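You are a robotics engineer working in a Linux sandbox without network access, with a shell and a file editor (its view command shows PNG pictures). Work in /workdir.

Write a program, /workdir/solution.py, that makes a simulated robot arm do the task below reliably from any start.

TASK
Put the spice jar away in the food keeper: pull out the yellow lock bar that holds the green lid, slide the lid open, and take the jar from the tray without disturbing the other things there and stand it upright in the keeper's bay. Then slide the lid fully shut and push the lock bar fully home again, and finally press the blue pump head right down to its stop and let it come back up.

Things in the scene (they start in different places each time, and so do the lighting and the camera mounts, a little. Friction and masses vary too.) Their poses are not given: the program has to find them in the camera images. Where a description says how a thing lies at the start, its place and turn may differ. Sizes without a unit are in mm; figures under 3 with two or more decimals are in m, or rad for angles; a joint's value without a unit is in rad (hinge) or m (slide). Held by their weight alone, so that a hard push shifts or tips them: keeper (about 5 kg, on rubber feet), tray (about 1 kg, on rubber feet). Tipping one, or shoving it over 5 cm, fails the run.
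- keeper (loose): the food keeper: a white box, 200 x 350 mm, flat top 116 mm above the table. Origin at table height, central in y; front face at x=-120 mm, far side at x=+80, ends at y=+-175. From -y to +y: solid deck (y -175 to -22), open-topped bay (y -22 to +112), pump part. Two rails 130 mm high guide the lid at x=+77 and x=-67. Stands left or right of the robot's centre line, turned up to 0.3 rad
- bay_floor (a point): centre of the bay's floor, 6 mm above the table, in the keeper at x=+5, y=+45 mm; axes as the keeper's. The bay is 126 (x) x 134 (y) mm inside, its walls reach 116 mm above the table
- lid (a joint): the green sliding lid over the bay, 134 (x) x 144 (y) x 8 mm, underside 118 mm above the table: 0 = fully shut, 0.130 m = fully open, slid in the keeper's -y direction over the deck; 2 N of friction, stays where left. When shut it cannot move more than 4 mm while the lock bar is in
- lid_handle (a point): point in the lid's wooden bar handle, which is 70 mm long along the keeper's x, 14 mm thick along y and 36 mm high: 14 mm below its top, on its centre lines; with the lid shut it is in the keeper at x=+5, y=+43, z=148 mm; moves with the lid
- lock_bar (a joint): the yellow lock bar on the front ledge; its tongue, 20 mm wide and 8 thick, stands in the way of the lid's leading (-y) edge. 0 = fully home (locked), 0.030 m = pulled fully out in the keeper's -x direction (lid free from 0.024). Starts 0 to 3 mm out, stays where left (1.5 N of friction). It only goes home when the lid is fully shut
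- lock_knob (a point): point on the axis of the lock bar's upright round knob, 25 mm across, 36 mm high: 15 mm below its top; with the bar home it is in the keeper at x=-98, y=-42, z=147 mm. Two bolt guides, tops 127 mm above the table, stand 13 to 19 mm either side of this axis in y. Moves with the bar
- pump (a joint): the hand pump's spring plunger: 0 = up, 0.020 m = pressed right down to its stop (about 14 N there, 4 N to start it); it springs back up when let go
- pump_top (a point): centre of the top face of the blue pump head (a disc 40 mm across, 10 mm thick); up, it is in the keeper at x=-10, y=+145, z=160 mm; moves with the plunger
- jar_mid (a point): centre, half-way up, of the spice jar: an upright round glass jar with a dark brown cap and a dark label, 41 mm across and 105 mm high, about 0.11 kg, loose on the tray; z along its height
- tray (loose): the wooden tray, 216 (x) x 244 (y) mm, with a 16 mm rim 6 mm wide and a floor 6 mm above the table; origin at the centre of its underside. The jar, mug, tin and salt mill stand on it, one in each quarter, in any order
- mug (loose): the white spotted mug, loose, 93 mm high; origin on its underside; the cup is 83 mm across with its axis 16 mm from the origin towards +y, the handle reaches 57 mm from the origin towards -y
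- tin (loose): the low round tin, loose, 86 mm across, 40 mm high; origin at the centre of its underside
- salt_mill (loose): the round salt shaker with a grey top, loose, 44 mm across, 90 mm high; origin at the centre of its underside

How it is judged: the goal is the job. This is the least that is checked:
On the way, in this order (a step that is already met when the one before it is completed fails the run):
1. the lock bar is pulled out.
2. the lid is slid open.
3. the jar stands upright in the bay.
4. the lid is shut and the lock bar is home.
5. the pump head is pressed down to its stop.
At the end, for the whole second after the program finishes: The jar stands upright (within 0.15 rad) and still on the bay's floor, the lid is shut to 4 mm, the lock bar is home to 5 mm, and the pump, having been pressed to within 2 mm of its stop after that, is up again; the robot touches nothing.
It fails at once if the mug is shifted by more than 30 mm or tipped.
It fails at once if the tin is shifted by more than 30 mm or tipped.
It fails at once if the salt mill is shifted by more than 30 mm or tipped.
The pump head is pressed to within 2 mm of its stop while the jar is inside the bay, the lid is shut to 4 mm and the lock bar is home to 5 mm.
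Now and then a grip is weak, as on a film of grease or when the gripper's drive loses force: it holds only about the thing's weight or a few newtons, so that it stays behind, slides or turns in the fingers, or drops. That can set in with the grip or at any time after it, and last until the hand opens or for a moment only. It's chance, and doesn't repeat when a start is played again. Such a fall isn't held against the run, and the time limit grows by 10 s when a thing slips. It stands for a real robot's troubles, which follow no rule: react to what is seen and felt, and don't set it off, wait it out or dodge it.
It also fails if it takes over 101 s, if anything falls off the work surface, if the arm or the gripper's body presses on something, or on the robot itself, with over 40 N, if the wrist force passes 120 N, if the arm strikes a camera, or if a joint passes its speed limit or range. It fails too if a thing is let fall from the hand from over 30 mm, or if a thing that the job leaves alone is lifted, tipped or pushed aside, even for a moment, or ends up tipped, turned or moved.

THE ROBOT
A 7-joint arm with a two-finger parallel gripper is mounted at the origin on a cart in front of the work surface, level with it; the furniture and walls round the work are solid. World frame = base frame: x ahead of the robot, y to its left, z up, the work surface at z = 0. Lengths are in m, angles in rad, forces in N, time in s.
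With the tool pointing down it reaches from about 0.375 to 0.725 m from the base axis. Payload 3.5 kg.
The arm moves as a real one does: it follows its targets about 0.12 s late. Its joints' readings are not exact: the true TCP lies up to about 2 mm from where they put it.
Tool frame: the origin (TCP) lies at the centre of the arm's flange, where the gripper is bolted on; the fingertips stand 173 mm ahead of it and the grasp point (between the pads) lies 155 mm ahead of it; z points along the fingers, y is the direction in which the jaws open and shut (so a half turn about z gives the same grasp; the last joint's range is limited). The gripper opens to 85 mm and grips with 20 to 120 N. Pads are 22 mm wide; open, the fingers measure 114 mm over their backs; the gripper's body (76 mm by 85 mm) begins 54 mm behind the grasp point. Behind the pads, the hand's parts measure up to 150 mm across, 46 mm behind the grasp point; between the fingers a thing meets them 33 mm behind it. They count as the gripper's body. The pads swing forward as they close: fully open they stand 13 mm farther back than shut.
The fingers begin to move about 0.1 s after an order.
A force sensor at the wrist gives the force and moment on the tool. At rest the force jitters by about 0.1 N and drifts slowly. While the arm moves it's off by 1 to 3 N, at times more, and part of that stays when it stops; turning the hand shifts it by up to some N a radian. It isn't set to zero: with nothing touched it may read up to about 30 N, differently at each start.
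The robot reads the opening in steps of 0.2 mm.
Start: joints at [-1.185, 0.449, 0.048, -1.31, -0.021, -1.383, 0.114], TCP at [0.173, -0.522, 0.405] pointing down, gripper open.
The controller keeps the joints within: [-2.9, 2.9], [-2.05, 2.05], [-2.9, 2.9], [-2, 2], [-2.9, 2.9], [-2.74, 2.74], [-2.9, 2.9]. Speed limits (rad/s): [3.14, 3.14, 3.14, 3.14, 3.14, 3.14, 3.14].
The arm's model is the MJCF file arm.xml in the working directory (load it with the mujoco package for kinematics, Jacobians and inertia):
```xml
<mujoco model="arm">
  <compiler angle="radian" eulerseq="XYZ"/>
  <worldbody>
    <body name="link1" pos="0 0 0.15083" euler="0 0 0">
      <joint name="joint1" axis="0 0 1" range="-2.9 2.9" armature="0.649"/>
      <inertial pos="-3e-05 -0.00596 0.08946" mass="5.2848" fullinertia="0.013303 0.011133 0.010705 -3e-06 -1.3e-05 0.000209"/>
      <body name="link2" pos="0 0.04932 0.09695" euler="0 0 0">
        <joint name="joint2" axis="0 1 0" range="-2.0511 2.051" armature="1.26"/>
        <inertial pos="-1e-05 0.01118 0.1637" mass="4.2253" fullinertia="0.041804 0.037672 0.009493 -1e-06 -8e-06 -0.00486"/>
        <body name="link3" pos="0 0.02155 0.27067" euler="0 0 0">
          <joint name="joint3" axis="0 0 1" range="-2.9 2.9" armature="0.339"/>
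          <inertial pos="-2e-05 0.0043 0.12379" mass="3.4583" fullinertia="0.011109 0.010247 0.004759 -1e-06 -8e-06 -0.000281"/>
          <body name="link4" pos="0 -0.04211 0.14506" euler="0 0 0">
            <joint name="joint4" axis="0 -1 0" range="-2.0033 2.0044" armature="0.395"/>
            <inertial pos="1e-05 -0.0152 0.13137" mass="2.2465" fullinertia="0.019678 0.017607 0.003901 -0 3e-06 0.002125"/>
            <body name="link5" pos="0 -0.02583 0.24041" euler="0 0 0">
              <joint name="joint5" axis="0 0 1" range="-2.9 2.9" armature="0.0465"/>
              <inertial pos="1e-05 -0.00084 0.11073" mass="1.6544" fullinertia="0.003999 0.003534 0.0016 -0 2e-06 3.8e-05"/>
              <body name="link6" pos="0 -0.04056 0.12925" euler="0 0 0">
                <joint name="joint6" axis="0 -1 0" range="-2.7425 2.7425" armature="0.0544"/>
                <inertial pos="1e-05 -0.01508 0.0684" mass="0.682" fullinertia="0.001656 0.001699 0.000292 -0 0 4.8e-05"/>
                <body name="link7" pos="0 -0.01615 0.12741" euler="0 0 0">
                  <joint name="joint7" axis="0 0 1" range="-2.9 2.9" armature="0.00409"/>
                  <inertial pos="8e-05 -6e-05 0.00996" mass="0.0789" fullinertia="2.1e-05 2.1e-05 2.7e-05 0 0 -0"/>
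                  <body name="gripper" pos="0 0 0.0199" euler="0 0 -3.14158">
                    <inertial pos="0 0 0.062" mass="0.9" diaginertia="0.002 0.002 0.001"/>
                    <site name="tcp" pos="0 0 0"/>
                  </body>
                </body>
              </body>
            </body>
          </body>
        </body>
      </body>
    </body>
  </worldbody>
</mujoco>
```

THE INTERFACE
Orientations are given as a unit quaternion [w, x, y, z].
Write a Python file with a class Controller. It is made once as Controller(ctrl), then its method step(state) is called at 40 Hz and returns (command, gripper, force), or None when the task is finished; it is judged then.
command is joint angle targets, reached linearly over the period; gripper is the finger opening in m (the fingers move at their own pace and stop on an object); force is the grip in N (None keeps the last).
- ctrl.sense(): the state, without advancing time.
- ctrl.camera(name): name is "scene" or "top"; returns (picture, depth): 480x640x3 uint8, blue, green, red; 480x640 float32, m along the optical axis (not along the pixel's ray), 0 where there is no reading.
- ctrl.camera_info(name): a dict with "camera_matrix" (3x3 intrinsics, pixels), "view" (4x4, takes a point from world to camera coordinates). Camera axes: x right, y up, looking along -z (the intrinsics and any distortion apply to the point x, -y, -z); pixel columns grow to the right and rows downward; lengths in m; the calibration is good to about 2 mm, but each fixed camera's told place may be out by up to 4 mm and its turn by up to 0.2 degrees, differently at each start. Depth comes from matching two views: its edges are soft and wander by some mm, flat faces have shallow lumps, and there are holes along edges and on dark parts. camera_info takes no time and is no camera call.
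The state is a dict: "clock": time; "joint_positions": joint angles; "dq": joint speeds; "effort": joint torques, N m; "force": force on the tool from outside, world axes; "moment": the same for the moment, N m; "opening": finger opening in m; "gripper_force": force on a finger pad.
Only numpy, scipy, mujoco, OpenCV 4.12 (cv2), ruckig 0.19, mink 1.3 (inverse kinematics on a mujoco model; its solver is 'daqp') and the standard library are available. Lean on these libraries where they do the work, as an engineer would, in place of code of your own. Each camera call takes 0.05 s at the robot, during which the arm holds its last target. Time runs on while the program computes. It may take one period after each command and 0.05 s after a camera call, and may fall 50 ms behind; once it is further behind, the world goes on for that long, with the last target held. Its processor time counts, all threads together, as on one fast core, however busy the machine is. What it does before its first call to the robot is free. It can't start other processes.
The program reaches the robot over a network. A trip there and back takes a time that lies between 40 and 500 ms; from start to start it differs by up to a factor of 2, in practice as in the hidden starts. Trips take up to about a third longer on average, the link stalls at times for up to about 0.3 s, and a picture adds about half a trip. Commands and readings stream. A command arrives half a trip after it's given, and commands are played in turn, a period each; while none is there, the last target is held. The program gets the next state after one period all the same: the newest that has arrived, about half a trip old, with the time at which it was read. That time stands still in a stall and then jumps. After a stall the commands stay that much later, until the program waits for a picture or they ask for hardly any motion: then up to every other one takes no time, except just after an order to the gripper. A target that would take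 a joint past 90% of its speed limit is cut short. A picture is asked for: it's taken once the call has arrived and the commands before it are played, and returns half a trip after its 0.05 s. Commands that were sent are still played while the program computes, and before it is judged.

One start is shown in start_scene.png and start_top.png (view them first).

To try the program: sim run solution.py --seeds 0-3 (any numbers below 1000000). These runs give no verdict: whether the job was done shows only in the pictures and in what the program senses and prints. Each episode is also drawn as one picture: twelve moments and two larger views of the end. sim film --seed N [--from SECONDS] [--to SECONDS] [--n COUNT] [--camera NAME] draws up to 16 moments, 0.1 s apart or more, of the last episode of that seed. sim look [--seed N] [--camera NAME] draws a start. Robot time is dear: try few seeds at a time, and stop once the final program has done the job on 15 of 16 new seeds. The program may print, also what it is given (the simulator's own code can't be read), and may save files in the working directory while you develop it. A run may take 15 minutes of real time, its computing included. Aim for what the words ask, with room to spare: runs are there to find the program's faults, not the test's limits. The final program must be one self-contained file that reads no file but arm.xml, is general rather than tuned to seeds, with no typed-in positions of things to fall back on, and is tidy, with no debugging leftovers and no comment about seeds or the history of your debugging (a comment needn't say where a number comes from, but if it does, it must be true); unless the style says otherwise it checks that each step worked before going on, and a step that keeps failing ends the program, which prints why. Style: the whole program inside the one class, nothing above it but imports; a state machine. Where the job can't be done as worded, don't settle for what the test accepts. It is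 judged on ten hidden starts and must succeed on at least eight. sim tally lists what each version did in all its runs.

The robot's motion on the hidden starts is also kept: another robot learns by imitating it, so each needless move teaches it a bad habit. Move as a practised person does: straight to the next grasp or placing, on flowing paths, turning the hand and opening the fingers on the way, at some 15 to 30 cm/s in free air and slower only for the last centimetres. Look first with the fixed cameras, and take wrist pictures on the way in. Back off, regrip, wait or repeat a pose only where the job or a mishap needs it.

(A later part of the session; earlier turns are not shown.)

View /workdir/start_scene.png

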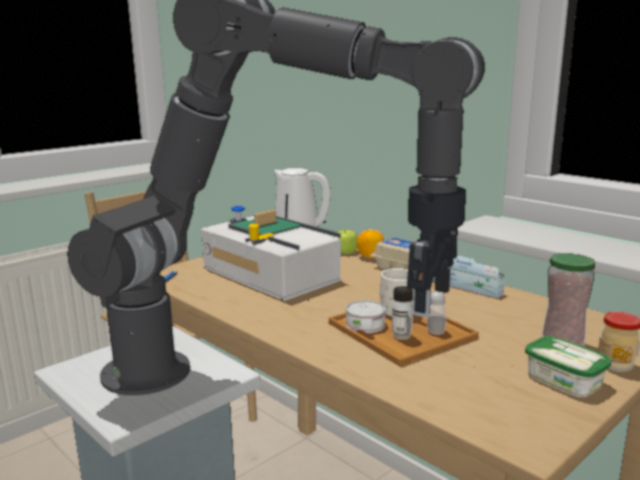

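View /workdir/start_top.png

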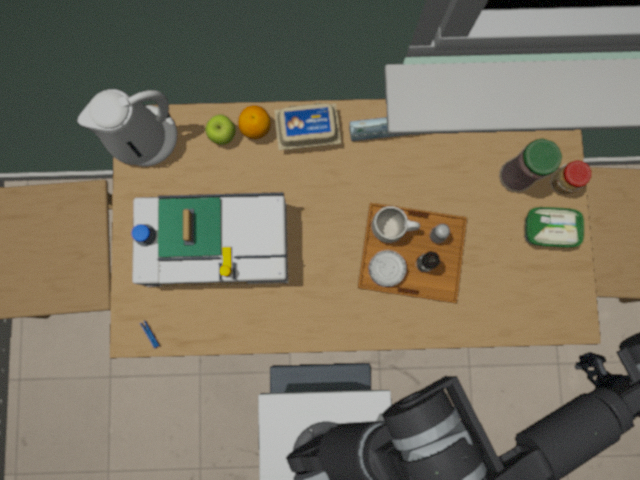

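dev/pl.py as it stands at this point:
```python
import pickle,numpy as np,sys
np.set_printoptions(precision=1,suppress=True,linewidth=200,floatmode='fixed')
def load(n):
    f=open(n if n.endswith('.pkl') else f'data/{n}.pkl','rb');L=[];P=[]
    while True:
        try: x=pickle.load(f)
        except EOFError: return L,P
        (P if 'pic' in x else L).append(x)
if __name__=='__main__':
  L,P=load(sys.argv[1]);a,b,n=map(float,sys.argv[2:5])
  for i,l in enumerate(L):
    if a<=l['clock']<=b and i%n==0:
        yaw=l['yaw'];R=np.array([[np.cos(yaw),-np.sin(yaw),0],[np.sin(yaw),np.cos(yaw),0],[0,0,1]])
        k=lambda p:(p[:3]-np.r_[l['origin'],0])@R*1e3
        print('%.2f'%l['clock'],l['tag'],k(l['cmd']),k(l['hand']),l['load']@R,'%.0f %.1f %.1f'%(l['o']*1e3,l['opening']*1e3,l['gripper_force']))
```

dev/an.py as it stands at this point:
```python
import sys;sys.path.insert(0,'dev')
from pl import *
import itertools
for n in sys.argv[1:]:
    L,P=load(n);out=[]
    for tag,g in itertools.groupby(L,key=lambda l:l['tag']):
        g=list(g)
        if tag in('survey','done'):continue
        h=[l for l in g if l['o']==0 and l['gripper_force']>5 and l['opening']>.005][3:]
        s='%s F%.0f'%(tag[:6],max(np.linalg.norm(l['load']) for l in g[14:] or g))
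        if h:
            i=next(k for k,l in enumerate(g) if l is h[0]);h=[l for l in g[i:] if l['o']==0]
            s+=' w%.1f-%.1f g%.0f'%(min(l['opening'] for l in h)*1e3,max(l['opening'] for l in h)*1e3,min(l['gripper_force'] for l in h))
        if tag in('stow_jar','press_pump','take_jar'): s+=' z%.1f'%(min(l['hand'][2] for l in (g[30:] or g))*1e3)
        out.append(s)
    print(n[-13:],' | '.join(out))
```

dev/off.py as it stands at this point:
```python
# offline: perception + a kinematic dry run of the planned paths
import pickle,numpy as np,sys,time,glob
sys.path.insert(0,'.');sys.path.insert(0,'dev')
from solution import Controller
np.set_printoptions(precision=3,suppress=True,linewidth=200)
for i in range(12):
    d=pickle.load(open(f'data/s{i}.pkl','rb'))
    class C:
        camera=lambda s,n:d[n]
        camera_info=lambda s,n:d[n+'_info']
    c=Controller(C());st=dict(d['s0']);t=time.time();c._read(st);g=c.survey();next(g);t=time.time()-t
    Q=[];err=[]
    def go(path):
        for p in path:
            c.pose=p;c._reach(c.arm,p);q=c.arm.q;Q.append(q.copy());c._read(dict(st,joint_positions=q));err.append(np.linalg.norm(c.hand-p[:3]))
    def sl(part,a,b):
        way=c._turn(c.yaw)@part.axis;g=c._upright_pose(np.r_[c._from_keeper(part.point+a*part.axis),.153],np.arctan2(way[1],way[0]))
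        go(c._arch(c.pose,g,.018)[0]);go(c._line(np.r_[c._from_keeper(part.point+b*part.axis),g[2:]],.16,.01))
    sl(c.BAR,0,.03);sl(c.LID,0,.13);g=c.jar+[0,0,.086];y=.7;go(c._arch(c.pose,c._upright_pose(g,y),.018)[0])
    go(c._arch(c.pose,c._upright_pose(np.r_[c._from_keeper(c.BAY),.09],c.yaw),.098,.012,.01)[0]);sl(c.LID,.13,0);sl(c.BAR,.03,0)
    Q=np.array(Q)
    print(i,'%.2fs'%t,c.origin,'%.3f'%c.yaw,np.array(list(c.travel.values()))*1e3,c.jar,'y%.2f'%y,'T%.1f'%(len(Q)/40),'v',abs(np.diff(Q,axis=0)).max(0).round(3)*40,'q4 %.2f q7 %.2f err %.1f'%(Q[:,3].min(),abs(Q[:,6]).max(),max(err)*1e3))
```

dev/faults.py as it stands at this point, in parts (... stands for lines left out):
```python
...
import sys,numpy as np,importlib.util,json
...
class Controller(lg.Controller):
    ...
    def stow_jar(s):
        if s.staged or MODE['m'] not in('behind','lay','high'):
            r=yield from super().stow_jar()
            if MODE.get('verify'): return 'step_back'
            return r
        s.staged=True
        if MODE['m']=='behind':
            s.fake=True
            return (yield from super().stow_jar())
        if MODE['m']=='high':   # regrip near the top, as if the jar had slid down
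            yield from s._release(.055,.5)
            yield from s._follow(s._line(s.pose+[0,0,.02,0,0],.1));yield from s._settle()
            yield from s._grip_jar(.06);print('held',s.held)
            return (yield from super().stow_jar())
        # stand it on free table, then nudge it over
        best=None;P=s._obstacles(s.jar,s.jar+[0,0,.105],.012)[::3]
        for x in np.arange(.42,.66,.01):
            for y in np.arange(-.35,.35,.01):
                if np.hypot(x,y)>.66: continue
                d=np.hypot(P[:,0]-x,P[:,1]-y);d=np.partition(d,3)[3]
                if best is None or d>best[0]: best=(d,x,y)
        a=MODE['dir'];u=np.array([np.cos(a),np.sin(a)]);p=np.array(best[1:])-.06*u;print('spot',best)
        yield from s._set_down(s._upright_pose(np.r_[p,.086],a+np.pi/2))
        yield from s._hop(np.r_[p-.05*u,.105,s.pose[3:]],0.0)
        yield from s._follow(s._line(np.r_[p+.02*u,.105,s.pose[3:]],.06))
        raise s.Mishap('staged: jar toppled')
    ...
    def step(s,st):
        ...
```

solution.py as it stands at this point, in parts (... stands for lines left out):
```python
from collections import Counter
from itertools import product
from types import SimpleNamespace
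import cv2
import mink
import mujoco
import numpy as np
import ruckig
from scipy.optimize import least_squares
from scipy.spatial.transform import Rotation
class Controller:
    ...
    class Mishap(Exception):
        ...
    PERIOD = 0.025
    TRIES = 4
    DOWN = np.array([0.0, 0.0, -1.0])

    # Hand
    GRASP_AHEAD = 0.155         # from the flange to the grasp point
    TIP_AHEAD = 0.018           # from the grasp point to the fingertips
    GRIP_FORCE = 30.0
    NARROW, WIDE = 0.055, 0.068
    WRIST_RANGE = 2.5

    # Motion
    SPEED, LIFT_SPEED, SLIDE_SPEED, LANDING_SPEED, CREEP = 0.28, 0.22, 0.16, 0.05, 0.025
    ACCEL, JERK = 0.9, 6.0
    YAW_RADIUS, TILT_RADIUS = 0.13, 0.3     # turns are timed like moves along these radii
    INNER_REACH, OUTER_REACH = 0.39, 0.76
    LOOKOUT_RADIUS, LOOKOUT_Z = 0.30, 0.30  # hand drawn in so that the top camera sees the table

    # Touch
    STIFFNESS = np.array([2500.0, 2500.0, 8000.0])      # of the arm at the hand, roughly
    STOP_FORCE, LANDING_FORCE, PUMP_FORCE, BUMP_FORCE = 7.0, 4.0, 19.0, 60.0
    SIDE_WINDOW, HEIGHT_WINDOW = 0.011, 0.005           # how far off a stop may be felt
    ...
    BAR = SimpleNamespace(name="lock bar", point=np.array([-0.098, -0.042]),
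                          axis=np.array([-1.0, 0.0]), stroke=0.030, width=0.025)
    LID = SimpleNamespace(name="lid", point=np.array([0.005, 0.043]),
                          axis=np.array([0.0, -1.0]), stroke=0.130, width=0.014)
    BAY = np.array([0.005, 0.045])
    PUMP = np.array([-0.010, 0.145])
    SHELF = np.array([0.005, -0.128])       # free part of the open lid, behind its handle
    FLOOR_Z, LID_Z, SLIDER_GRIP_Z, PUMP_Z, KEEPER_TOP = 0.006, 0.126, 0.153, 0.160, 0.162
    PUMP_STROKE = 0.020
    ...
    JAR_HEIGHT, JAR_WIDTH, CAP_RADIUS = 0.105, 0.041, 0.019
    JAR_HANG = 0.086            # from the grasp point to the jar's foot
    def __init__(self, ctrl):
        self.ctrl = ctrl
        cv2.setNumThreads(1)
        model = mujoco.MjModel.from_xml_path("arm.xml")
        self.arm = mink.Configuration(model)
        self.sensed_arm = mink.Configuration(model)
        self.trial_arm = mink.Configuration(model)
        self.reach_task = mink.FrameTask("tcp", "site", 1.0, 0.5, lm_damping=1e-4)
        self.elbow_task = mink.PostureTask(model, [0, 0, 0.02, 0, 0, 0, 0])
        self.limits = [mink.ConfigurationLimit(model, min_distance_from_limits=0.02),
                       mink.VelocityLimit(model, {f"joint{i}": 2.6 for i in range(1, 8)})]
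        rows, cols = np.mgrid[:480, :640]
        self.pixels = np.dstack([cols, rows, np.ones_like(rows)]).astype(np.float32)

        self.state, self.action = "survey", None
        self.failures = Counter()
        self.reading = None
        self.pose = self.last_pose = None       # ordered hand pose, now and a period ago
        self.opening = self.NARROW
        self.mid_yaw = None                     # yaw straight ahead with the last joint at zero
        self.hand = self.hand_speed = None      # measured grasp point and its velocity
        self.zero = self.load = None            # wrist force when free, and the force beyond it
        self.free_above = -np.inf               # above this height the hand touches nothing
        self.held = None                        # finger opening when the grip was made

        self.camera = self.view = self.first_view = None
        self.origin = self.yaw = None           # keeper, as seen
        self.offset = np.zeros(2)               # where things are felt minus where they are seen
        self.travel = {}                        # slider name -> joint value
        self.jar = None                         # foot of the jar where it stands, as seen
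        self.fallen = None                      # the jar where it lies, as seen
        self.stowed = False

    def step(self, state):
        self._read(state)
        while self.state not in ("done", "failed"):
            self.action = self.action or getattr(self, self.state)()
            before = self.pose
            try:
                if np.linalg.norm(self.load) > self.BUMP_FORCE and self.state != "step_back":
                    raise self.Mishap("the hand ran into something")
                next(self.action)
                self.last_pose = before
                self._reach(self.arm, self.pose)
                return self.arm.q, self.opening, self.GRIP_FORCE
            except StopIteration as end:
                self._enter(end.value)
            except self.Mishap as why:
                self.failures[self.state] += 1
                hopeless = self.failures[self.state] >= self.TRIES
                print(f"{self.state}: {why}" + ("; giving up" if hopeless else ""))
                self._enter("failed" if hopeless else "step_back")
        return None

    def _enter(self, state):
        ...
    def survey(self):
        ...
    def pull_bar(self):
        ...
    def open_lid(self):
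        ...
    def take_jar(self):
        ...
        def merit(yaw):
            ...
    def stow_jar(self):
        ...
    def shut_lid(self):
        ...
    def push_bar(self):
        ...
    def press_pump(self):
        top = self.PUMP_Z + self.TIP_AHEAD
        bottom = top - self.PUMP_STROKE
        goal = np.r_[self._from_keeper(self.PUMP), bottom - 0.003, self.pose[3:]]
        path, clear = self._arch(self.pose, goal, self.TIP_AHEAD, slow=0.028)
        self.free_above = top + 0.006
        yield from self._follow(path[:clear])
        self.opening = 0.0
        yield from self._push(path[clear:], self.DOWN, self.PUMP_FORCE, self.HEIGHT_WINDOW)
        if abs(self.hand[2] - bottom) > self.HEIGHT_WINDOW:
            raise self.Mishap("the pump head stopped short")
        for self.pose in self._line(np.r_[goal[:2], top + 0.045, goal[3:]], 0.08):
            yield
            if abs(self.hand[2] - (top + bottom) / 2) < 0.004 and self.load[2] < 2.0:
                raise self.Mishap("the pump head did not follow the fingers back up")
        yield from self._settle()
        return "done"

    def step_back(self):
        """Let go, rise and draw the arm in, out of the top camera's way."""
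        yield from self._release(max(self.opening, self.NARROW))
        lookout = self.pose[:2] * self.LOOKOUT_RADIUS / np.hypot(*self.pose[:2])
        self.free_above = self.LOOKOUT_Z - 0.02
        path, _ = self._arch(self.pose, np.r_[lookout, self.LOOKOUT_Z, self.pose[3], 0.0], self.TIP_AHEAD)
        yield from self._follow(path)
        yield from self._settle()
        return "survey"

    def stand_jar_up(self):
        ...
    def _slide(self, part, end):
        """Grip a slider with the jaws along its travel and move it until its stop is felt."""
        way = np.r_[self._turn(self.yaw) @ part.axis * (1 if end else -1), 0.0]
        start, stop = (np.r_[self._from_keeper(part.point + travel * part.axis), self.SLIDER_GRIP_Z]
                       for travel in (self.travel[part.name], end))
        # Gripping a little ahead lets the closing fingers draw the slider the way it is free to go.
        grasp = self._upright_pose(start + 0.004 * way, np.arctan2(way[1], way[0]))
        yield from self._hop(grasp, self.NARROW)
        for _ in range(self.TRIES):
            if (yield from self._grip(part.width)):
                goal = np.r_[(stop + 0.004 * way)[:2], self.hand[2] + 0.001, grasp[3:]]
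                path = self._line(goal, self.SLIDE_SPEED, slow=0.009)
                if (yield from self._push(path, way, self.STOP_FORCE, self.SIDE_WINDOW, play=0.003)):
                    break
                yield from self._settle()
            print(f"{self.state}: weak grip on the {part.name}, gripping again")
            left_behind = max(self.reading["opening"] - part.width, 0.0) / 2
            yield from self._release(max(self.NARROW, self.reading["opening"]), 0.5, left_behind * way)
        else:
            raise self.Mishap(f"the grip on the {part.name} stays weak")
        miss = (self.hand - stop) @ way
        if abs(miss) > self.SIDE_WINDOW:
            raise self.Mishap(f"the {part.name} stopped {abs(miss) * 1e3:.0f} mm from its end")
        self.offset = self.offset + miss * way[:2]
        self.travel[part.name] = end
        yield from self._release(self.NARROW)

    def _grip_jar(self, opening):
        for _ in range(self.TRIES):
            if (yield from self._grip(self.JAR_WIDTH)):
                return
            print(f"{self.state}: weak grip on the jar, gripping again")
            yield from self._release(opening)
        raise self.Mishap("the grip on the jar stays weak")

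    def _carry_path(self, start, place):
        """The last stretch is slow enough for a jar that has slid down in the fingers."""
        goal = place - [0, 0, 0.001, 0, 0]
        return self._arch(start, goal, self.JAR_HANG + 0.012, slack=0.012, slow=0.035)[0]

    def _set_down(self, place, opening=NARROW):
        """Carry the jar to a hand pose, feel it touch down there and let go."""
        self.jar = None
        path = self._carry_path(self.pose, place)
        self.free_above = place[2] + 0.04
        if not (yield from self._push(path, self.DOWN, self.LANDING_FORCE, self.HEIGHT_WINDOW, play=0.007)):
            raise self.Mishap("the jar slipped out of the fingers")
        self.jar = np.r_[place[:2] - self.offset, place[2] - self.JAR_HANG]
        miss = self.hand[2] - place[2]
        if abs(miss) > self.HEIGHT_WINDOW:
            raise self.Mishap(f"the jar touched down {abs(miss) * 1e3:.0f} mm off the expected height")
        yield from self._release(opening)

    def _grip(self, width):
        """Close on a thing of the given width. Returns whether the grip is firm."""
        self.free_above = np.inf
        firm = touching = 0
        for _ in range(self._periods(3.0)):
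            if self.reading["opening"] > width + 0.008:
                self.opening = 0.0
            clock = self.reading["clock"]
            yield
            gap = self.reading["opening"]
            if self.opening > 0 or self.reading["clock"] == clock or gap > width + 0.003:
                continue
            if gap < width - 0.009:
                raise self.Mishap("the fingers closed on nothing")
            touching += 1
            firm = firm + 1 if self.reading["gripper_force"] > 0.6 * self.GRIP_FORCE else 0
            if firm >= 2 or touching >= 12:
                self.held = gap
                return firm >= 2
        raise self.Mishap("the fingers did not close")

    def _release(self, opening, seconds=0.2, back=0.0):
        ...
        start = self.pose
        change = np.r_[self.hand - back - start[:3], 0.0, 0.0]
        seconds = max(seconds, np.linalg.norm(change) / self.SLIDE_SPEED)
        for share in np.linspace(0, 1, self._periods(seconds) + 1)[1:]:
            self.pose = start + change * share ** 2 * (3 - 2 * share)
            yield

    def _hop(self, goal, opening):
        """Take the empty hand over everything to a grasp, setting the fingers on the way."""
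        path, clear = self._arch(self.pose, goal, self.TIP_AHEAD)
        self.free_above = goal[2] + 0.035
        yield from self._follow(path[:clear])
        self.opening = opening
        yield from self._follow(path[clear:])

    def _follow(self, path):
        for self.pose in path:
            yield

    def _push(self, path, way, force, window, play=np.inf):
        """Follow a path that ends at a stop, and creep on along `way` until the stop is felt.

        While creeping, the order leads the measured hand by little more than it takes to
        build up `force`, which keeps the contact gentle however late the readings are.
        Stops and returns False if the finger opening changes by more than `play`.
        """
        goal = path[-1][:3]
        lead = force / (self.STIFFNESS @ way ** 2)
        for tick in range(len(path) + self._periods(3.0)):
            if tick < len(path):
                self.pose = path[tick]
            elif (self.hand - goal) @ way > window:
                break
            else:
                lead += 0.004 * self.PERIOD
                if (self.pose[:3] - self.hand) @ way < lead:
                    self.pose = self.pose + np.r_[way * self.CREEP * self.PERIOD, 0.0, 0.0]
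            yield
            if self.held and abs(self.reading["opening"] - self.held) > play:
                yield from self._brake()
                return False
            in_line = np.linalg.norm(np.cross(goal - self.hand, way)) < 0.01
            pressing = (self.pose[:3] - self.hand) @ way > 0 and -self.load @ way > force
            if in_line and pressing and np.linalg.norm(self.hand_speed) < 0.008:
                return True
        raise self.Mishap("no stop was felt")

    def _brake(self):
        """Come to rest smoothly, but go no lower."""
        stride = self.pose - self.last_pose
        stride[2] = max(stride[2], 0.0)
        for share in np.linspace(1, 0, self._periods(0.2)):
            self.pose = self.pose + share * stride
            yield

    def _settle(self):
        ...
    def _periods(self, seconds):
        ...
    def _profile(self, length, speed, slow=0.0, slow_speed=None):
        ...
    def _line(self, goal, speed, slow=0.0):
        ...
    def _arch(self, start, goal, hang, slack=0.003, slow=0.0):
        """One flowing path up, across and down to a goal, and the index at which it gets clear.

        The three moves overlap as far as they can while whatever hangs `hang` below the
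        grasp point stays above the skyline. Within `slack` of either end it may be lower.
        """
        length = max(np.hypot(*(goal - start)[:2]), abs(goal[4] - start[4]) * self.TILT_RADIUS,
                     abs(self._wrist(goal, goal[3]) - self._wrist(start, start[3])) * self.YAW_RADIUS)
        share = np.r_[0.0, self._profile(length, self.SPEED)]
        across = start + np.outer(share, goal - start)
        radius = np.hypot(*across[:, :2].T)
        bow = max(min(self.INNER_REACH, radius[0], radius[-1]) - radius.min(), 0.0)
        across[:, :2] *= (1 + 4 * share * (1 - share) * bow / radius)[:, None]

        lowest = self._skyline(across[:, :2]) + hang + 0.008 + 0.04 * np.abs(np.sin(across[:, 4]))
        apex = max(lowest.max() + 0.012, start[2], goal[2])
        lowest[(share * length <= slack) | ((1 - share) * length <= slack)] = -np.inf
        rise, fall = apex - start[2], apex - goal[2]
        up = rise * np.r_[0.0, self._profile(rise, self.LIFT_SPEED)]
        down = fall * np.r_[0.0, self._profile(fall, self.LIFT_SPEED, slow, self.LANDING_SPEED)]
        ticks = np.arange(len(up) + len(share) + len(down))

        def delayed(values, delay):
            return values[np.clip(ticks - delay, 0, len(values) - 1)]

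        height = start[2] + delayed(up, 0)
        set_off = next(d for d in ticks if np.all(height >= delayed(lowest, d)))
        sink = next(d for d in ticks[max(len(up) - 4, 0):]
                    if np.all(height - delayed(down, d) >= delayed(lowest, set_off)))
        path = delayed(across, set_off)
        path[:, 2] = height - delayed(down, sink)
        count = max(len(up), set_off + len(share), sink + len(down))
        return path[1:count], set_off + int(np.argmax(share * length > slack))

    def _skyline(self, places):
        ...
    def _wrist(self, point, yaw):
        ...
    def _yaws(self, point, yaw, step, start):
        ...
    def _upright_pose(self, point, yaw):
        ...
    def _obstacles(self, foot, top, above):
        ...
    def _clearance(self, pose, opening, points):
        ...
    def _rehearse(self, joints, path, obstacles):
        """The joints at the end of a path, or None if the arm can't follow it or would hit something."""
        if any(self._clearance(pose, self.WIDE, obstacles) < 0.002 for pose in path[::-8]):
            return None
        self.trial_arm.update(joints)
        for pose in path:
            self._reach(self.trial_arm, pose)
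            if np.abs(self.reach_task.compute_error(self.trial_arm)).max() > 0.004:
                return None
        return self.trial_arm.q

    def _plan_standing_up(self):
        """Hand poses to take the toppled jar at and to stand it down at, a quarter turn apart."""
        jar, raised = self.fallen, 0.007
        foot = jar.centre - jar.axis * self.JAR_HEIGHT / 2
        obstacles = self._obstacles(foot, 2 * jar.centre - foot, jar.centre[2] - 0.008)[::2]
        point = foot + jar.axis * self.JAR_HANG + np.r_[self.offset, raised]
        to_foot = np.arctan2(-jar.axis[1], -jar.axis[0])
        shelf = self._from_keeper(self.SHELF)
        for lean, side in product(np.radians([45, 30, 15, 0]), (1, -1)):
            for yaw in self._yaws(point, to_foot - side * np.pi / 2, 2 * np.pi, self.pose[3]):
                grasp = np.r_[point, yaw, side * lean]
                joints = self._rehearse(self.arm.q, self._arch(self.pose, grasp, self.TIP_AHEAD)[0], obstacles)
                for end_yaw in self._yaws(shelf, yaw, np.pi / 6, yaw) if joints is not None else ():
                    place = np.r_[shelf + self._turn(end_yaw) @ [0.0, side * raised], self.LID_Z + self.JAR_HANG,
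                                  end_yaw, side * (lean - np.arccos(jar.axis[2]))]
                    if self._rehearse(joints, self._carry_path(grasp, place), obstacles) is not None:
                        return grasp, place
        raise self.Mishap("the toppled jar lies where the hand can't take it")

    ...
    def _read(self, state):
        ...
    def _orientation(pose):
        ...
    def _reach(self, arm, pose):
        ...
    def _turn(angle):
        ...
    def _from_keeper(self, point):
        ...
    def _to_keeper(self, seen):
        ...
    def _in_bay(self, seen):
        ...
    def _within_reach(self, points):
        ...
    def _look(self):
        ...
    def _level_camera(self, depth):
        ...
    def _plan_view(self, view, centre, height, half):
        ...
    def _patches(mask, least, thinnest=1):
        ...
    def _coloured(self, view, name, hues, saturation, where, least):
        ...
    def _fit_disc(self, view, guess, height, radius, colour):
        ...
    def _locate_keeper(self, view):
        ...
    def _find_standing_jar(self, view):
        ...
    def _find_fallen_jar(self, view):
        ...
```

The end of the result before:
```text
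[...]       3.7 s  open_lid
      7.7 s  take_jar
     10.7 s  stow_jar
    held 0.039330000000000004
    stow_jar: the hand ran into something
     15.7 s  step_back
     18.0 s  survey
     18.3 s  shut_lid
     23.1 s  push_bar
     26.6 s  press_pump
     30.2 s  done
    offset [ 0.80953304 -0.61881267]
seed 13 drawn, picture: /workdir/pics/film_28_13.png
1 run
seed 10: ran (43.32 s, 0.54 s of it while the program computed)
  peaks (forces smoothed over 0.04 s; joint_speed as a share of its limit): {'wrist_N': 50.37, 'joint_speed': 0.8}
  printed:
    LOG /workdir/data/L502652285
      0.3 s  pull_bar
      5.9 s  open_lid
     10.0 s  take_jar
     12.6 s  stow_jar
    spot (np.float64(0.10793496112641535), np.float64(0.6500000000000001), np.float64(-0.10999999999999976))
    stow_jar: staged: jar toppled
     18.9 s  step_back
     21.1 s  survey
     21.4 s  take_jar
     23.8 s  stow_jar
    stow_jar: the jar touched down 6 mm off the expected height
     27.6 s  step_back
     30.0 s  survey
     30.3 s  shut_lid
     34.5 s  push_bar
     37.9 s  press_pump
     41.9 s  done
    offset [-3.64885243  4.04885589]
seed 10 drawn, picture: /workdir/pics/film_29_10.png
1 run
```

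```bash
cd /workdir; python dev/pl.py L350622939 14.7 16.4 2; echo; python dev/pl.py L502652285 15.5 19.4 6; sim film --seed 10 --from 15 --to 22 --n 12
```

View /workdir/pics/film_27_12.png

```text
14.72 stow_jar [  5.4  44.4 130.4] [  7.5  46.5 218.1] [-0.6  0.7 -0.1] 0 39.3 31.0
14.78 stow_jar [  5.4  44.4 127.4] [  7.3  46.1 205.3] [-0.2 -0.0 -0.2] 0 39.3 31.0
14.82 stow_jar [  5.4  44.4 124.9] [  7.3  46.2 194.3] [-0.7 -0.1  0.3] 0 39.3 31.0
14.87 stow_jar [  5.4  44.4 122.4] [  7.2  46.2 185.2] [-0.5 -0.0 -0.1] 0 39.3 31.0
14.93 stow_jar [  5.4  44.4 119.9] [  7.3  46.2 172.4] [ 0.8 -0.7  0.8] 0 39.3 31.0
14.97 stow_jar [  5.4  44.4 117.4] [  7.3  46.3 162.0] [ 0.9  0.5 -0.6] 0 39.3 31.0
15.02 stow_jar [  5.4  44.4 114.9] [  7.2  46.3 154.0] [ 0.5 -0.0 -0.6] 0 39.3 31.0
15.07 stow_jar [  5.4  44.4 112.4] [  7.1  46.3 144.7] [-0.9 -0.3  0.2] 0 39.3 31.0
15.12 stow_jar [  5.4  44.4 109.9] [  7.0  46.3 139.6] [-0.1  0.2 -0.1] 0 39.3 31.0
15.17 stow_jar [  5.4  44.4 107.4] [  7.0  46.1 134.6] [-0.3  0.3  0.4] 0 39.3 31.0
15.22 stow_jar [  5.4  44.4 104.9] [  6.9  46.0 130.1] [0.1 0.2 0.5] 0 39.3 31.0
15.27 stow_jar [  5.4  44.4 102.4] [  6.8  45.9 127.4] [0.4 0.0 0.6] 0 39.3 31.0
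15.32 stow_jar [ 5.4 44.4 99.9] [  6.6  45.7 124.3] [0.2 0.0 0.6] 0 39.3 31.0
15.38 stow_jar [ 5.4 44.4 97.4] [  6.4  45.4 121.0] [0.1 0.6 0.8] 0 39.3 31.0
15.42 stow_jar [ 5.4 44.4 94.9] [  6.2  45.3 118.7] [0.3 0.7 0.8] 0 39.3 31.0
15.47 stow_jar [ 5.4 44.4 92.7] [  6.0  45.1 115.9] [0.6 0.1 0.4] 0 39.3 31.0
15.53 stow_jar [ 5.4 44.4 91.3] [  5.9  44.9 112.9] [-0.6  3.8 26.7] 0 39.3 34.3
15.57 stow_jar [ 5.4 44.4 91.0] [  6.6  44.6 112.7] [-4.0  3.4 33.9] 0 39.3 34.3
15.62 stow_jar [ 5.4 44.4 91.0] [  7.8  43.9 112.4] [-7.7  3.2 51.6] 0 39.3 36.3
15.67 stow_jar [ 5.4 44.4 91.0] [  8.5  42.8 112.2] [-8.0  7.0 56.8] 0 39.3 37.2
15.72 step_back [ 5.6 44.3 91.9] [ 10.8  41.1 111.9] [-6.3  7.5 64.9] 55 39.3 38.8
15.78 step_back [ 7.1 43.4 97.6] [ 11.6  40.3 111.8] [-8.4  7.6 68.7] 55 39.3 39.4
15.82 step_back [  9.0  42.1 105.3] [ 12.4  39.8 111.4] [-11.9   8.8  89.9] 55 39.3 42.6
15.87 step_back [ 10.5  41.2 111.0] [ 13.0  39.1 110.7] [-13.3   8.5  89.5] 55 39.3 44.8
15.92 step_back [ 10.8  41.1 112.0] [ 13.3  38.6 110.0] [-16.1  10.2 102.2] 55 39.3 47.4
15.97 step_back [ 10.8  41.1 112.4] [ 14.0  38.3 109.6] [-12.0   9.7  99.4] 55 39.3 48.4
16.02 step_back [ 10.8  41.1 113.9] [ 14.2  38.1 109.4] [-14.4   9.3 101.6] 55 39.3 48.6
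16.07 step_back [ 10.8  41.1 117.3] [ 14.3  38.2 109.3] [-4.5  3.7 60.2] 55 39.9 26.5
16.12 step_back [ 10.8  41.1 122.9] [  8.6  43.2 100.6] [-1.7  4.0 -6.8] 55 47.7 0.0
16.17 step_back [ 10.8  41.1 130.8] [  7.5  42.7 102.2] [-0.4 -0.1  1.2] 55 53.6 0.0
16.20 step_back [ 10.8  41.1 140.4] [  8.2  42.0 104.4] [0.3 0.1 1.1] 55 54.9 0.0
16.27 step_back [ 10.8  41.1 151.1] [  9.8  40.6 107.9] [ 0.4 -0.1  1.4] 55 54.9 0.0
16.32 step_back [ 10.7  41.1 162.1] [ 10.6  40.1 109.1] [0.1 0.1 1.2] 55 54.9 0.0
16.37 step_back [ 10.3  41.2 173.1] [ 10.4  40.2 110.9] [0.3 0.1 0.9] 55 54.9 0.0

15.56 stow_jar [ 134.2 -268.6   94.9] [ 134.6 -267.2  110.8] [ 0.6 -0.0  0.4] 0 39.9 30.3
15.72 stow_jar [ 134.2 -268.6   87.5] [ 134.4 -268.0  102.1] [-0.2 -0.3  1.0] 0 39.9 30.3
15.86 stow_jar [ 134.2 -268.6   85.0] [ 134.4 -268.2   95.3] [ 0.6 -0.1  0.4] 0 39.9 30.3
16.02 stow_jar [ 134.2 -268.6   85.0] [ 134.2 -268.5   87.4] [ 0.6 -0.3  0.7] 0 39.9 30.3
16.17 stow_jar [ 134.1 -268.7   86.2] [ 134.1 -268.7   86.7] [ 0.2  0.4 10.9] 55 39.9 31.3
16.32 stow_jar [ 134.1 -268.7   87.2] [ 134.1 -268.7   86.6] [ 0.3 -0.1  2.3] 55 41.4 0.0
16.47 stow_jar [ 134.1 -268.7   97.7] [ 133.6 -268.9   85.9] [ 0.2 -0.4  1.5] 55 54.9 0.0
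16.60 stow_jar [ 134.0 -268.8  122.6] [ 133.5 -268.9   85.9] [0.4 0.0 1.6] 55 54.9 0.0
16.77 stow_jar [ 127.6 -273.3  143.9] [ 132.1 -269.5   96.5] [-0.3 -0.0  0.9] 0 54.9 0.0
16.93 stow_jar [ 110.1 -285.5  148.9] [ 133.4 -269.7  121.4] [ 0.5 -0.1  1.9] 0 54.9 0.0
17.07 stow_jar [  95.7 -295.6  141.2] [ 128.3 -273.8  142.9] [0.8 0.6 2.2] 0 46.7 0.0
17.23 stow_jar [  93.3 -297.3  121.1] [ 110.7 -285.9  148.7] [0.2 0.1 0.1] 0 24.3 0.0
17.37 stow_jar [  93.3 -297.3  106.6] [  96.8 -297.1  141.9] [ 0.0 -0.0  0.4] 0 3.0 0.0
17.52 stow_jar [  93.3 -297.3  105.0] [  93.2 -300.1  124.4] [ 1.0  0.5 -1.0] 0 0.0 0.0
17.68 stow_jar [  97.0 -294.7  105.0] [  92.8 -299.8  109.6] [-0.0 -0.4 -2.0] 0 0.0 0.0
17.81 stow_jar [ 104.3 -289.6  105.0] [  93.1 -299.5  106.3] [ 1.1 -0.2 -0.6] 0 0.0 0.0
17.97 stow_jar [ 111.7 -284.4  105.0] [  97.4 -295.4  104.8] [ 0.8 -0.5 -0.5] 0 0.0 0.0
18.12 stow_jar [ 119.1 -279.3  105.0] [ 105.4 -289.0  104.8] [ 0.9 -0.2 -0.9] 0 0.0 0.0
18.25 stow_jar [ 126.5 -274.1  105.0] [ 111.6 -284.5  104.9] [ 0.3 -0.3 -0.7] 0 0.0 0.1
18.40 stow_jar [ 133.8 -268.9  105.0] [ 118.5 -279.5  104.9] [ 0.5 -0.1 -1.2] 0 0.0 0.1
18.57 stow_jar [ 141.2 -263.8  105.0] [ 126.6 -274.1  105.0] [ 0.2 -0.3 -1.2] 0 0.0 0.1
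18.70 stow_jar [ 148.4 -258.7  105.0] [ 133.1 -269.5  105.0] [ 0.7  0.0 -1.5] 0 0.0 0.1
18.87 stow_jar [ 150.6 -257.2  105.0] [ 141.3 -263.8  105.0] [ 0.7  0.3 -1.4] 0 0.0 0.1
19.02 step_back [ 144.2 -261.8  105.0] [ 148.4 -258.4  104.9] [ 0.7  0.2 -1.2] 55 0.0 0.1
19.16 step_back [ 143.0 -262.6  106.0] [ 149.8 -255.3  104.8] [ 0.6 -0.0 -0.5] 55 3.6 0.1
19.32 step_back [ 142.9 -262.6  119.6] [ 144.0 -259.7  103.8] [ 0.7  0.2 -1.3] 55 28.3 0.0
picture: /workdir/pics/part_2_10.png
```

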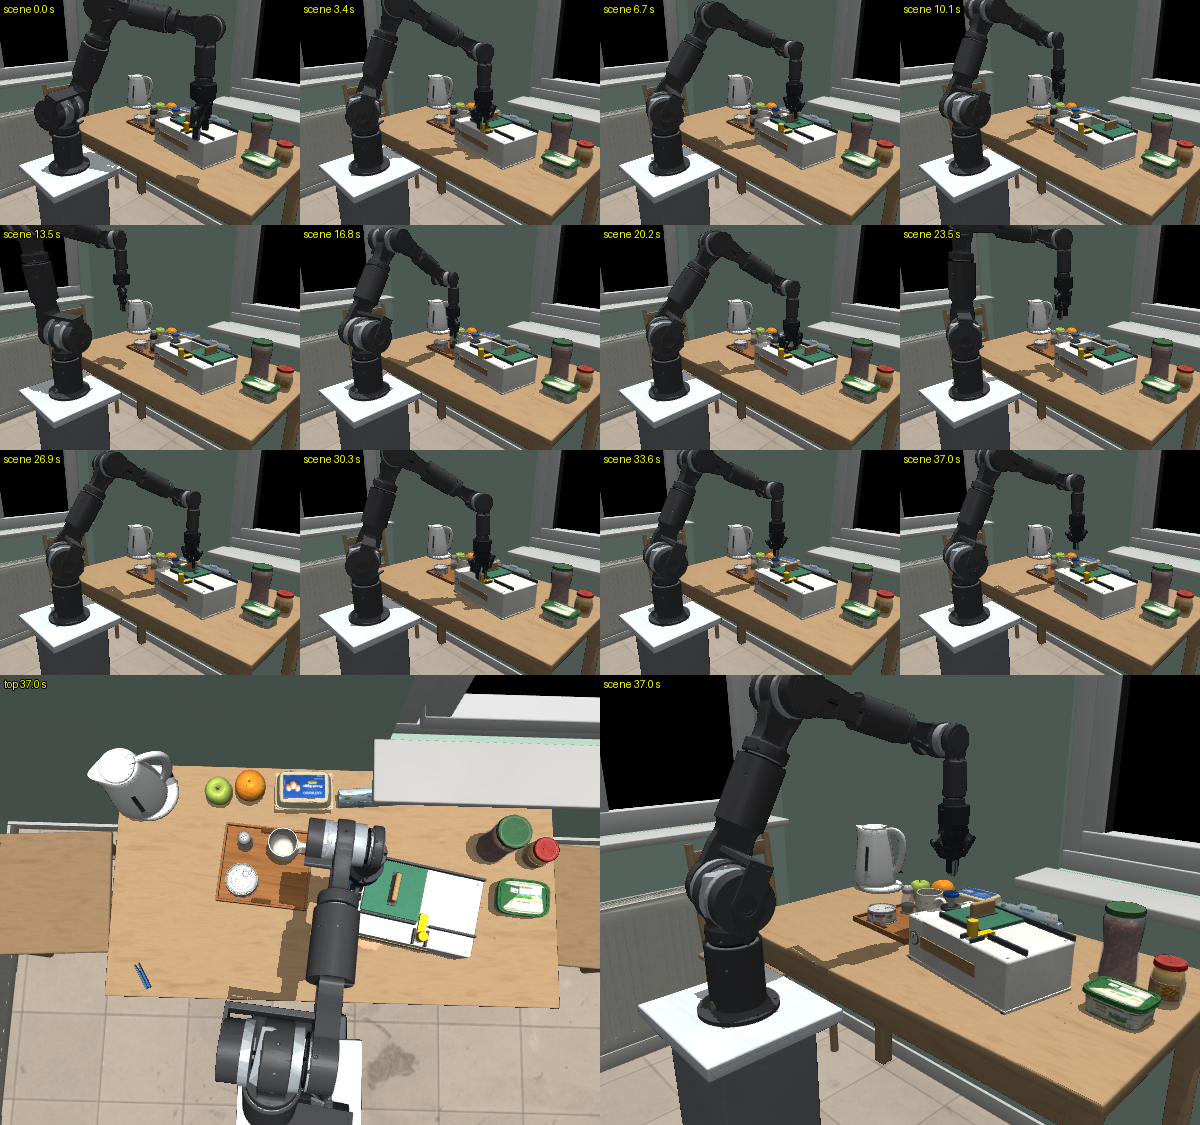

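```bash
cd /workdir; python - <<'E'
s=open('solution.py').read()
s=s.replace("    GRIP_FORCE = 30.0\n","    SLIDER_GRIP = 30.0\n    JAR_GRIP = 20.0             # light, so that a jar that lands early gives way in the fingers\n")
s=s.replace("0.28, 0.22, 0.16, 0.05, 0.025","0.28, 0.22, 0.16, 0.04, 0.025").replace("slack=0.012, slow=0.035","slack=0.012, slow=0.030")
s=s.replace("        self.opening = self.NARROW\n        self.mid_yaw","        self.opening, self.grip = self.NARROW, self.SLIDER_GRIP\n        self.mid_yaw")
s=s.replace("self.opening, self.GRIP_FORCE","self.opening, self.grip")
s=s.replace("self._grip(part.width)","self._grip(part.width, self.SLIDER_GRIP)").replace("self._grip(self.JAR_WIDTH)","self._grip(self.JAR_WIDTH, self.JAR_GRIP)")
s=s.replace("def _grip(self, width):","def _grip(self, width, force):").replace("0.6 * self.GRIP_FORCE","0.6 * force")
s=s.replace("        self.free_above = np.inf\n        firm","        self.grip, self.free_above = force, np.inf\n        firm")
open('solution.py','w').write(s)
s=open('dev/faults.py').read()
s=s.replace("np.r_[p+.02*u,.105,s.pose[3:]],.06))","np.r_[p+.04*u,.105,s.pose[3:]],.08));yield from s._settle()")
s=s.replace("[0,0,.02,0,0]","[0,0,.026,0,0]")
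open('dev/faults.py','w').write(s)
E
echo '{"m":"high"}' > dev/mode.json; sim run dev/faults.py --seeds 9
echo '{"m":"lay","dir":0.4}' > dev/mode.json; sim run dev/faults.py --seeds 10
```

```text
seed 9: ran (31.94 s, 0.07 s of it while the program computed)
  peaks (forces smoothed over 0.04 s; joint_speed as a share of its limit): {'wrist_N': 88.02, 'joint_speed': 0.7}
  printed:
    LOG /workdir/data/L714352340
      0.3 s  pull_bar
      4.3 s  open_lid
      8.6 s  take_jar
     11.5 s  stow_jar
    held 0.03914
    stow_jar: the hand ran into something
     16.4 s  step_back
     18.5 s  survey
     18.8 s  shut_lid
     23.0 s  push_bar
     26.7 s  press_pump
     30.5 s  done
    offset [-5.60119797 -1.91700481]
seed 9 drawn, picture: /workdir/pics/film_30_9.png
1 run
seed 10: ran (43.98 s, 0.69 s of it while the program computed)
  peaks (forces smoothed over 0.04 s; joint_speed as a share of its limit): {'wrist_N': 49.25, 'joint_speed': 0.72}
  printed:
    LOG /workdir/data/L831156203
      0.3 s  pull_bar
      5.9 s  open_lid
     10.0 s  take_jar
     12.6 s  stow_jar
    spot (np.float64(0.10793496112641535), np.float64(0.6500000000000001), np.float64(-0.10999999999999976))
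    stow_jar: staged: jar toppled
     19.2 s  step_back
     21.5 s  survey
     22.0 s  take_jar
     24.4 s  stow_jar
    stow_jar: the jar touched down 7 mm off the expected height
     28.2 s  step_back
     30.5 s  survey
     30.9 s  shut_lid
     35.0 s  push_bar
     38.5 s  press_pump
     42.6 s  done
    offset [-3.62161756  4.20193734]
seed 10 drawn, picture: /workdir/pics/film_31_10.png
1 run
```

```bash
cd /workdir; python dev/pl.py L714352340 15.7 17 2; python dev/an.py data/L831156203.pkl; sim film --seed 10 --from 17.5 --to 21.5 --n 12
```

View /workdir/pics/part_3_10.png

```text
15.73 stow_jar [ -1.3  43.9 121.5] [  0.6  44.5 179.9] [ 0.1 -0.3  0.1] 0 39.1 23.5
15.78 stow_jar [ -1.3  43.9 119.5] [  0.2  44.3 168.9] [-0.6 -0.3  0.1] 0 39.1 23.5
15.83 stow_jar [ -1.3  43.9 117.5] [ -0.1  44.1 158.4] [0.2 0.0 0.0] 0 39.1 23.5
15.87 stow_jar [ -1.3  43.9 115.5] [ -0.3  44.1 151.8] [ 0.2 -0.4 -0.8] 0 39.1 23.5
15.93 stow_jar [ -1.3  43.9 113.5] [ -0.6  44.0 140.7] [ 0.4  0.4 -0.5] 0 39.1 23.5
15.97 stow_jar [ -1.3  43.9 111.5] [ -0.8  43.9 135.4] [ 0.4  0.1 -0.5] 0 39.1 23.5
16.03 stow_jar [ -1.3  43.9 109.5] [ -0.8  43.9 129.8] [-0.2  0.0  0.0] 0 39.1 23.5
16.07 stow_jar [ -1.3  43.9 107.5] [ -0.8  43.8 127.2] [-0.1  0.2  0.5] 0 39.1 23.5
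16.12 stow_jar [ -1.3  43.9 105.5] [ -0.9  43.7 123.6] [0.3 0.6 0.2] 0 39.1 23.5
16.17 stow_jar [ -1.3  43.9 103.5] [ -0.9  43.7 121.4] [0.2 0.6 0.3] 0 39.1 23.5
16.23 stow_jar [ -1.3  43.9 101.5] [ -0.8  43.4 118.8] [ 1.0  1.7 20.6] 0 39.1 24.9
16.27 stow_jar [-1.3 43.9 99.5] [ -0.4  42.9 118.6] [-3.4  5.0 35.2] 0 39.1 25.8
16.32 stow_jar [-1.3 43.9 97.5] [  0.6  42.1 118.3] [-4.3  4.1 45.1] 0 39.1 27.3
16.37 stow_jar [-1.3 43.9 95.5] [  1.1  41.4 118.1] [-7.8  7.5 55.6] 0 39.1 28.7
16.43 step_back [-1.2 43.7 95.5] [  2.4  38.4 117.7] [-3.3  7.1 61.2] 55 39.1 30.6
16.48 step_back [ -0.2  42.2 101.9] [  2.8  38.4 116.6] [-7.9  7.4 71.2] 55 39.1 34.9
16.53 step_back [  1.2  40.2 110.4] [  3.1  37.9 116.4] [-6.8  7.1 62.4] 55 39.1 34.7
16.58 step_back [  2.2  38.7 116.7] [  3.7  37.4 115.3] [-5.6  7.2 76.3] 55 39.1 38.4
16.63 step_back [  2.4  38.4 117.7] [  3.8  37.1 113.8] [-9.3  6.9 78.1] 55 39.1 41.9
16.67 step_back [  2.4  38.4 118.1] [  3.9  36.7 112.9] [-11.1   8.7  90.0] 55 39.1 45.0
16.71 step_back [  2.4  38.4 119.7] [  4.3  36.2 112.0] [-11.6   8.4  94.8] 55 39.1 47.5
16.77 step_back [  2.4  38.4 123.1] [  4.4  35.9 111.1] [-10.0   7.4  85.4] 55 39.1 48.2
16.83 step_back [  2.4  38.4 128.7] [  1.6  41.9 104.6] [ 5.1 19.5 -7.1] 55 46.2 0.0
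16.88 step_back [  2.4  38.4 136.5] [  0.2  42.2 106.8] [0.2 0.5 1.2] 55 53.6 0.0
16.93 step_back [  2.4  38.4 146.2] [  0.9  41.2 110.2] [-0.1 -0.0  1.4] 55 54.9 0.0
16.97 step_back [  2.4  38.4 156.8] [  1.7  40.2 113.0] [-0.1 -0.1  1.9] 55 54.9 0.0
831156203.pkl pull_b F26 w23.9-23.9 g30 | open_l F17 w13.5-13.5 g33 | take_j F15 z92.9 | stow_j F11 w0.0-54.9 g0 z85.9 | step_b F3 | take_j F12 z92.5 | stow_j F18 w40.1-40.1 g21 z98.6 | step_b F5 | shut_l F12 w13.5-13.5 g31 | push_b F15 w23.9-23.9 g31 | press_ F25 z158.7
picture: /workdir/pics/part_3_10.png
```

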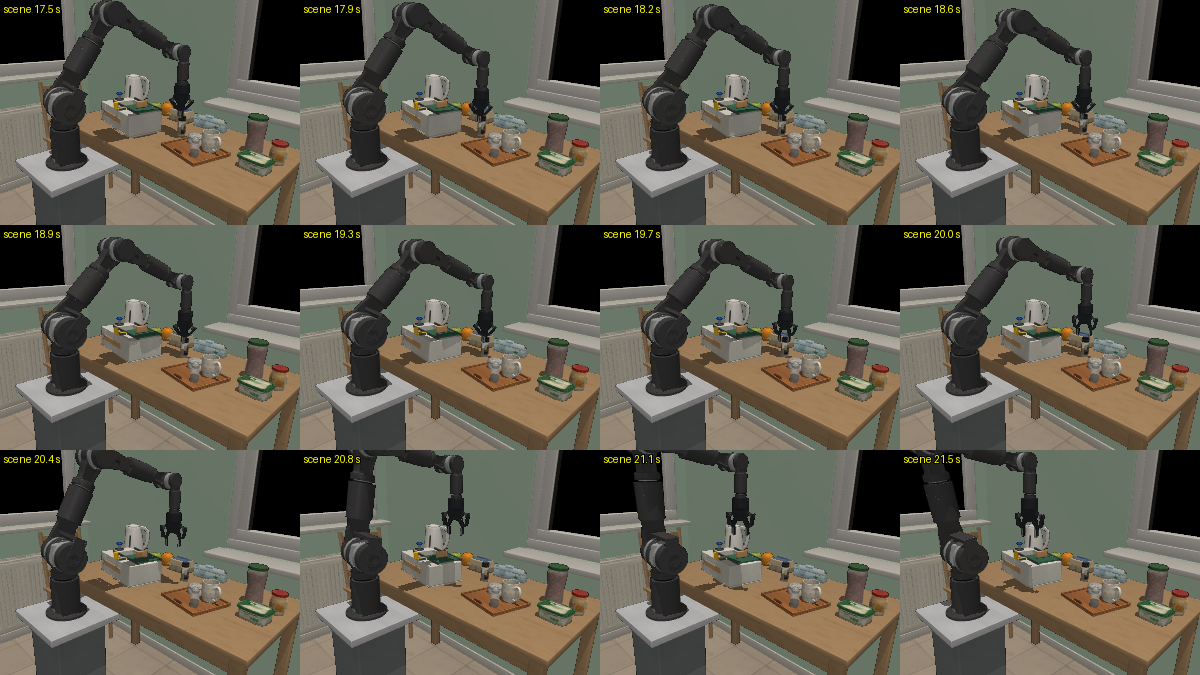

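```bash
cd /workdir; python - <<'E'
s=open('solution.py').read()
def rep(a,b):
    global s
    assert s.count(a)==1,a
    s=s.replace(a,b)
a=s.index("    def _carry_path");b=s.index("    def _grip(self")
s=s[:a]+'''    def _carry_path(self, start, place):
        """The last stretch is slow enough for a jar that has slid down in the fingers."""
        return self._arch(start, place - [0, 0, 0.001, 0, 0], self.JAR_HANG + 0.012, slack=0.012, slow=0.030)

    def _set_down(self, place, opening=NARROW):
        """Carry the jar to a hand pose, feel it touch down there and let go."""
        self.jar = None
        path = self._carry_path(self.pose, place)
        self.free_above = place[2] + 0.04
        carried = yield from self._follow(path.poses[:path.landing], play=0.005)
        landing = path.poses[path.landing:]
        if carried and self.held - self.reading["opening"] > 0.0005:
            print(f"{self.state}: the jar has slid down to its narrower cap, landing slowly")
            landing = self._line(landing[-1], 0.015)
        if not (carried and (yield from self._push(landing, self.DOWN, self.LANDING_FORCE,
                                                   self.HEIGHT_WINDOW, play=0.005))):
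            raise self.Mishap("the jar slipped out of the fingers")
        self.jar = np.r_[place[:2] - self.offset, place[2] - self.JAR_HANG]
        miss = self.hand[2] - place[2]
        if abs(miss) > self.HEIGHT_WINDOW:
            raise self.Mishap(f"the jar touched down {abs(miss) * 1e3:.0f} mm off the expected height")
        yield from self._release(opening)

'''+s[b:]
a=s.index("    def _hop(self");b=s.index("    def _brake")
s=s[:a]+'''    def _hop(self, goal, opening):
        """Take the empty hand over everything to a grasp, setting the fingers on the way."""
        path = self._arch(self.pose, goal, self.TIP_AHEAD)
        self.free_above = goal[2] + 0.035
        yield from self._follow(path.poses[:path.clear])
        self.opening = opening
        yield from self._follow(path.poses[path.clear:])

    def _follow(self, poses, play=np.inf):
        """Stops and returns False if the finger opening strays from the grip by more than `play`."""
        for pose in poses:
            self.pose = pose
            yield
            if abs(self.reading["opening"] - self.held) > play:
                yield from self._brake()
                return False
        return True

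    def _push(self, poses, way, force, window, play=np.inf):
        """Follow poses that end at a stop, and creep on along `way` until the stop is felt.

        While creeping, the order leads the measured hand by little more than it takes to
        build up `force`, which keeps the contact gentle however late the readings are.
        Returns False if the grip gives way first.
        """
        lead = force / (self.STIFFNESS @ way ** 2)
        for tick in range(len(poses) + self._periods(3.0)):
            if tick < len(poses):
                pose = poses[tick]
            elif (self.hand - poses[-1][:3]) @ way > window:
                break
            else:
                lead += 0.004 * self.PERIOD
                room = (self.pose[:3] - self.hand) @ way < lead
                pose = self.pose + room * np.r_[way * self.CREEP * self.PERIOD, 0.0, 0.0]
            if not (yield from self._follow([pose], play)):
                return False
            excess = -self.load @ way - force
            if excess > 12.0 or (excess > 0.0 and np.linalg.norm(self.hand_speed) < 0.008):
                return True
        raise self.Mishap("no stop was felt")

'''+s[b:]
rep("self.held = None                        #","self.held = 0.0                         #")
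rep('''        path, clear = self._arch(self.pose, goal, self.TIP_AHEAD, slow=0.028)
        self.free_above = top + 0.006
        yield from self._follow(path[:clear])
        self.opening = 0.0
        yield from self._push(path[clear:], self.DOWN,''','''        path = self._arch(self.pose, goal, self.TIP_AHEAD, slow=0.028)
        self.free_above = top + 0.006
        yield from self._follow(path.poses[:path.clear])
        self.opening = 0.0
        yield from self._follow(path.poses[path.clear:path.landing])
        yield from self._push(path.poses[path.landing:], self.DOWN,''')
rep('''        for self.pose in self._line(np.r_[goal[:2], top + 0.045, goal[3:]], 0.08):
            yield
''','''        for pose in self._line(np.r_[goal[:2], top + 0.045, goal[3:]], 0.08):
            self.pose = pose
            yield
''')
rep("        path, _ = self._arch(self.pose, np.r_[lookout","        path = self._arch(self.pose, np.r_[lookout")
rep("        yield from self._follow(path)\n","        yield from self._follow(path.poses)\n")
rep('''        """One flowing path up, across and down to a goal, and the index at which it gets clear.
''','''        """One flowing path up, across and down to a goal.
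''')
rep('''it may be lower.
''','''it may be lower.
        Gives the poses, and the indices at which it is clear of the start and begins its landing.
''')
rep('''        path = delayed(across, set_off)
        path[:, 2] = height - delayed(down, sink)
        count = max(len(up), set_off + len(share), sink + len(down))
        return path[1:count], set_off + int(np.argmax(share * length > slack))
''','''        poses = delayed(across, set_off)
        poses[:, 2] = height - delayed(down, sink)
        return SimpleNamespace(poses=poses[1:max(len(up), set_off + len(share), sink + len(down))],
                               clear=set_off + np.argmax(share * length > slack),
                               landing=sink + np.argmax(down >= fall - slow - 0.008))
''')
rep("for pose in path[::-8])","for pose in path.poses[::-8])")
rep("        for pose in path:\n            self._reach(self.trial_arm","        for pose in path.poses:\n            self._reach(self.trial_arm")
rep("grasp, self.TIP_AHEAD)[0], obstacles","grasp, self.TIP_AHEAD), obstacles")
rep('''                path = self._line(goal, self.SLIDE_SPEED, slow=0.009)
                if (yield from self._push(path, way''','''                poses = self._line(goal, self.SLIDE_SPEED, slow=0.009)
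                if (yield from self._push(poses, way''')
open('solution.py','w').write(s)
s=open('dev/faults.py').read()
a=s.index("        a=MODE['dir']");b=s.index("        raise s.Mishap('staged")
s=s[:a]+'''        a=MODE['dir'];u=np.array([np.cos(a),np.sin(a)]);p=np.array(best[1:])-.02*u;print('spot',best)
        g=s._upright_pose(np.r_[p,.0755],a+np.pi/2);g[4]=-.75*np.sign(np.cos(g[3]+np.pi/2-a))
        yield from s._set_down(g,.068)
'''+s[b:]
s=s.replace("print('held',s.held)","print('held',s.held);s.held=.0401")
open('dev/faults.py','w').write(s)
E
sed -i 's/,\.018)\[0\]/,.018).poses/g; s/,\.01)\[0\]/,.01).poses/' dev/off.py; python dev/off.py | head -3
echo '{"m":"high"}' > dev/mode.json; sim run dev/faults.py --seeds 9
echo '{"m":"lay","dir":0.4}' > dev/mode.json; sim run dev/faults.py --seeds 10
```

```text
0 0.22s [ 0.473 -0.12 ] 0.271 [0.    0.613] [0.568 0.144 0.006] y0.70 T17.4 v [0.64 0.44 0.   0.52 0.04 0.6  2.2 ] q4 -1.92 q7 1.28 err 0.2
1 0.20s [0.58  0.148] -0.293 [0.   2.29] [ 0.529 -0.287  0.006] y0.70 T19.6 v [0.76 0.52 0.   0.84 0.04 0.56 2.2 ] q4 -1.81 q7 2.31 err 0.2
2 0.20s [0.54  0.238] -0.246 [0.    0.713] [ 0.611 -0.288  0.006] y0.70 T20.5 v [0.84 0.52 0.   0.84 0.04 0.56 2.2 ] q4 -1.81 q7 2.46 err 0.2
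seed 9: ran (32.17 s, 0.09 s of it while the program computed)
  peaks (forces smoothed over 0.04 s; joint_speed as a share of its limit): {'wrist_N': 35.85, 'joint_speed': 0.71}
  printed:
    LOG /workdir/data/L64219144
      0.3 s  pull_bar
      4.3 s  open_lid
      8.6 s  take_jar
     11.5 s  stow_jar
    held 0.03914
    stow_jar: the jar has slid down to its narrower cap, landing slowly
    stow_jar: the jar touched down 27 mm off the expected height
     16.6 s  step_back
     18.6 s  survey
     19.0 s  shut_lid
     23.2 s  push_bar
     26.9 s  press_pump
     30.7 s  done
    offset [-5.49550106 -1.83155114]
seed 9 drawn, picture: /workdir/pics/film_32_9.png
1 run
seed 10: ran (36.19 s, 0.68 s of it while the program computed)
  peaks (forces smoothed over 0.04 s; joint_speed as a share of its limit): {'wrist_N': 24.25, 'joint_speed': 0.79}
  printed:
    LOG /workdir/data/L188025794
      0.3 s  pull_bar
      5.8 s  open_lid
      9.9 s  take_jar
     12.5 s  stow_jar
    spot (np.float64(0.10827114127397454), np.float64(0.6500000000000001), np.float64(-0.10999999999999976))
    stow_jar: the jar slipped out of the fingers
     13.9 s  step_back
     15.6 s  survey
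     16.0 s  take_jar
     17.9 s  stow_jar
     22.3 s  shut_lid
     27.1 s  push_bar
     30.6 s  press_pump
     34.8 s  done
    offset [-3.56402155  4.03433535]
seed 10 drawn, picture: /workdir/pics/film_33_10.png
1 run
```

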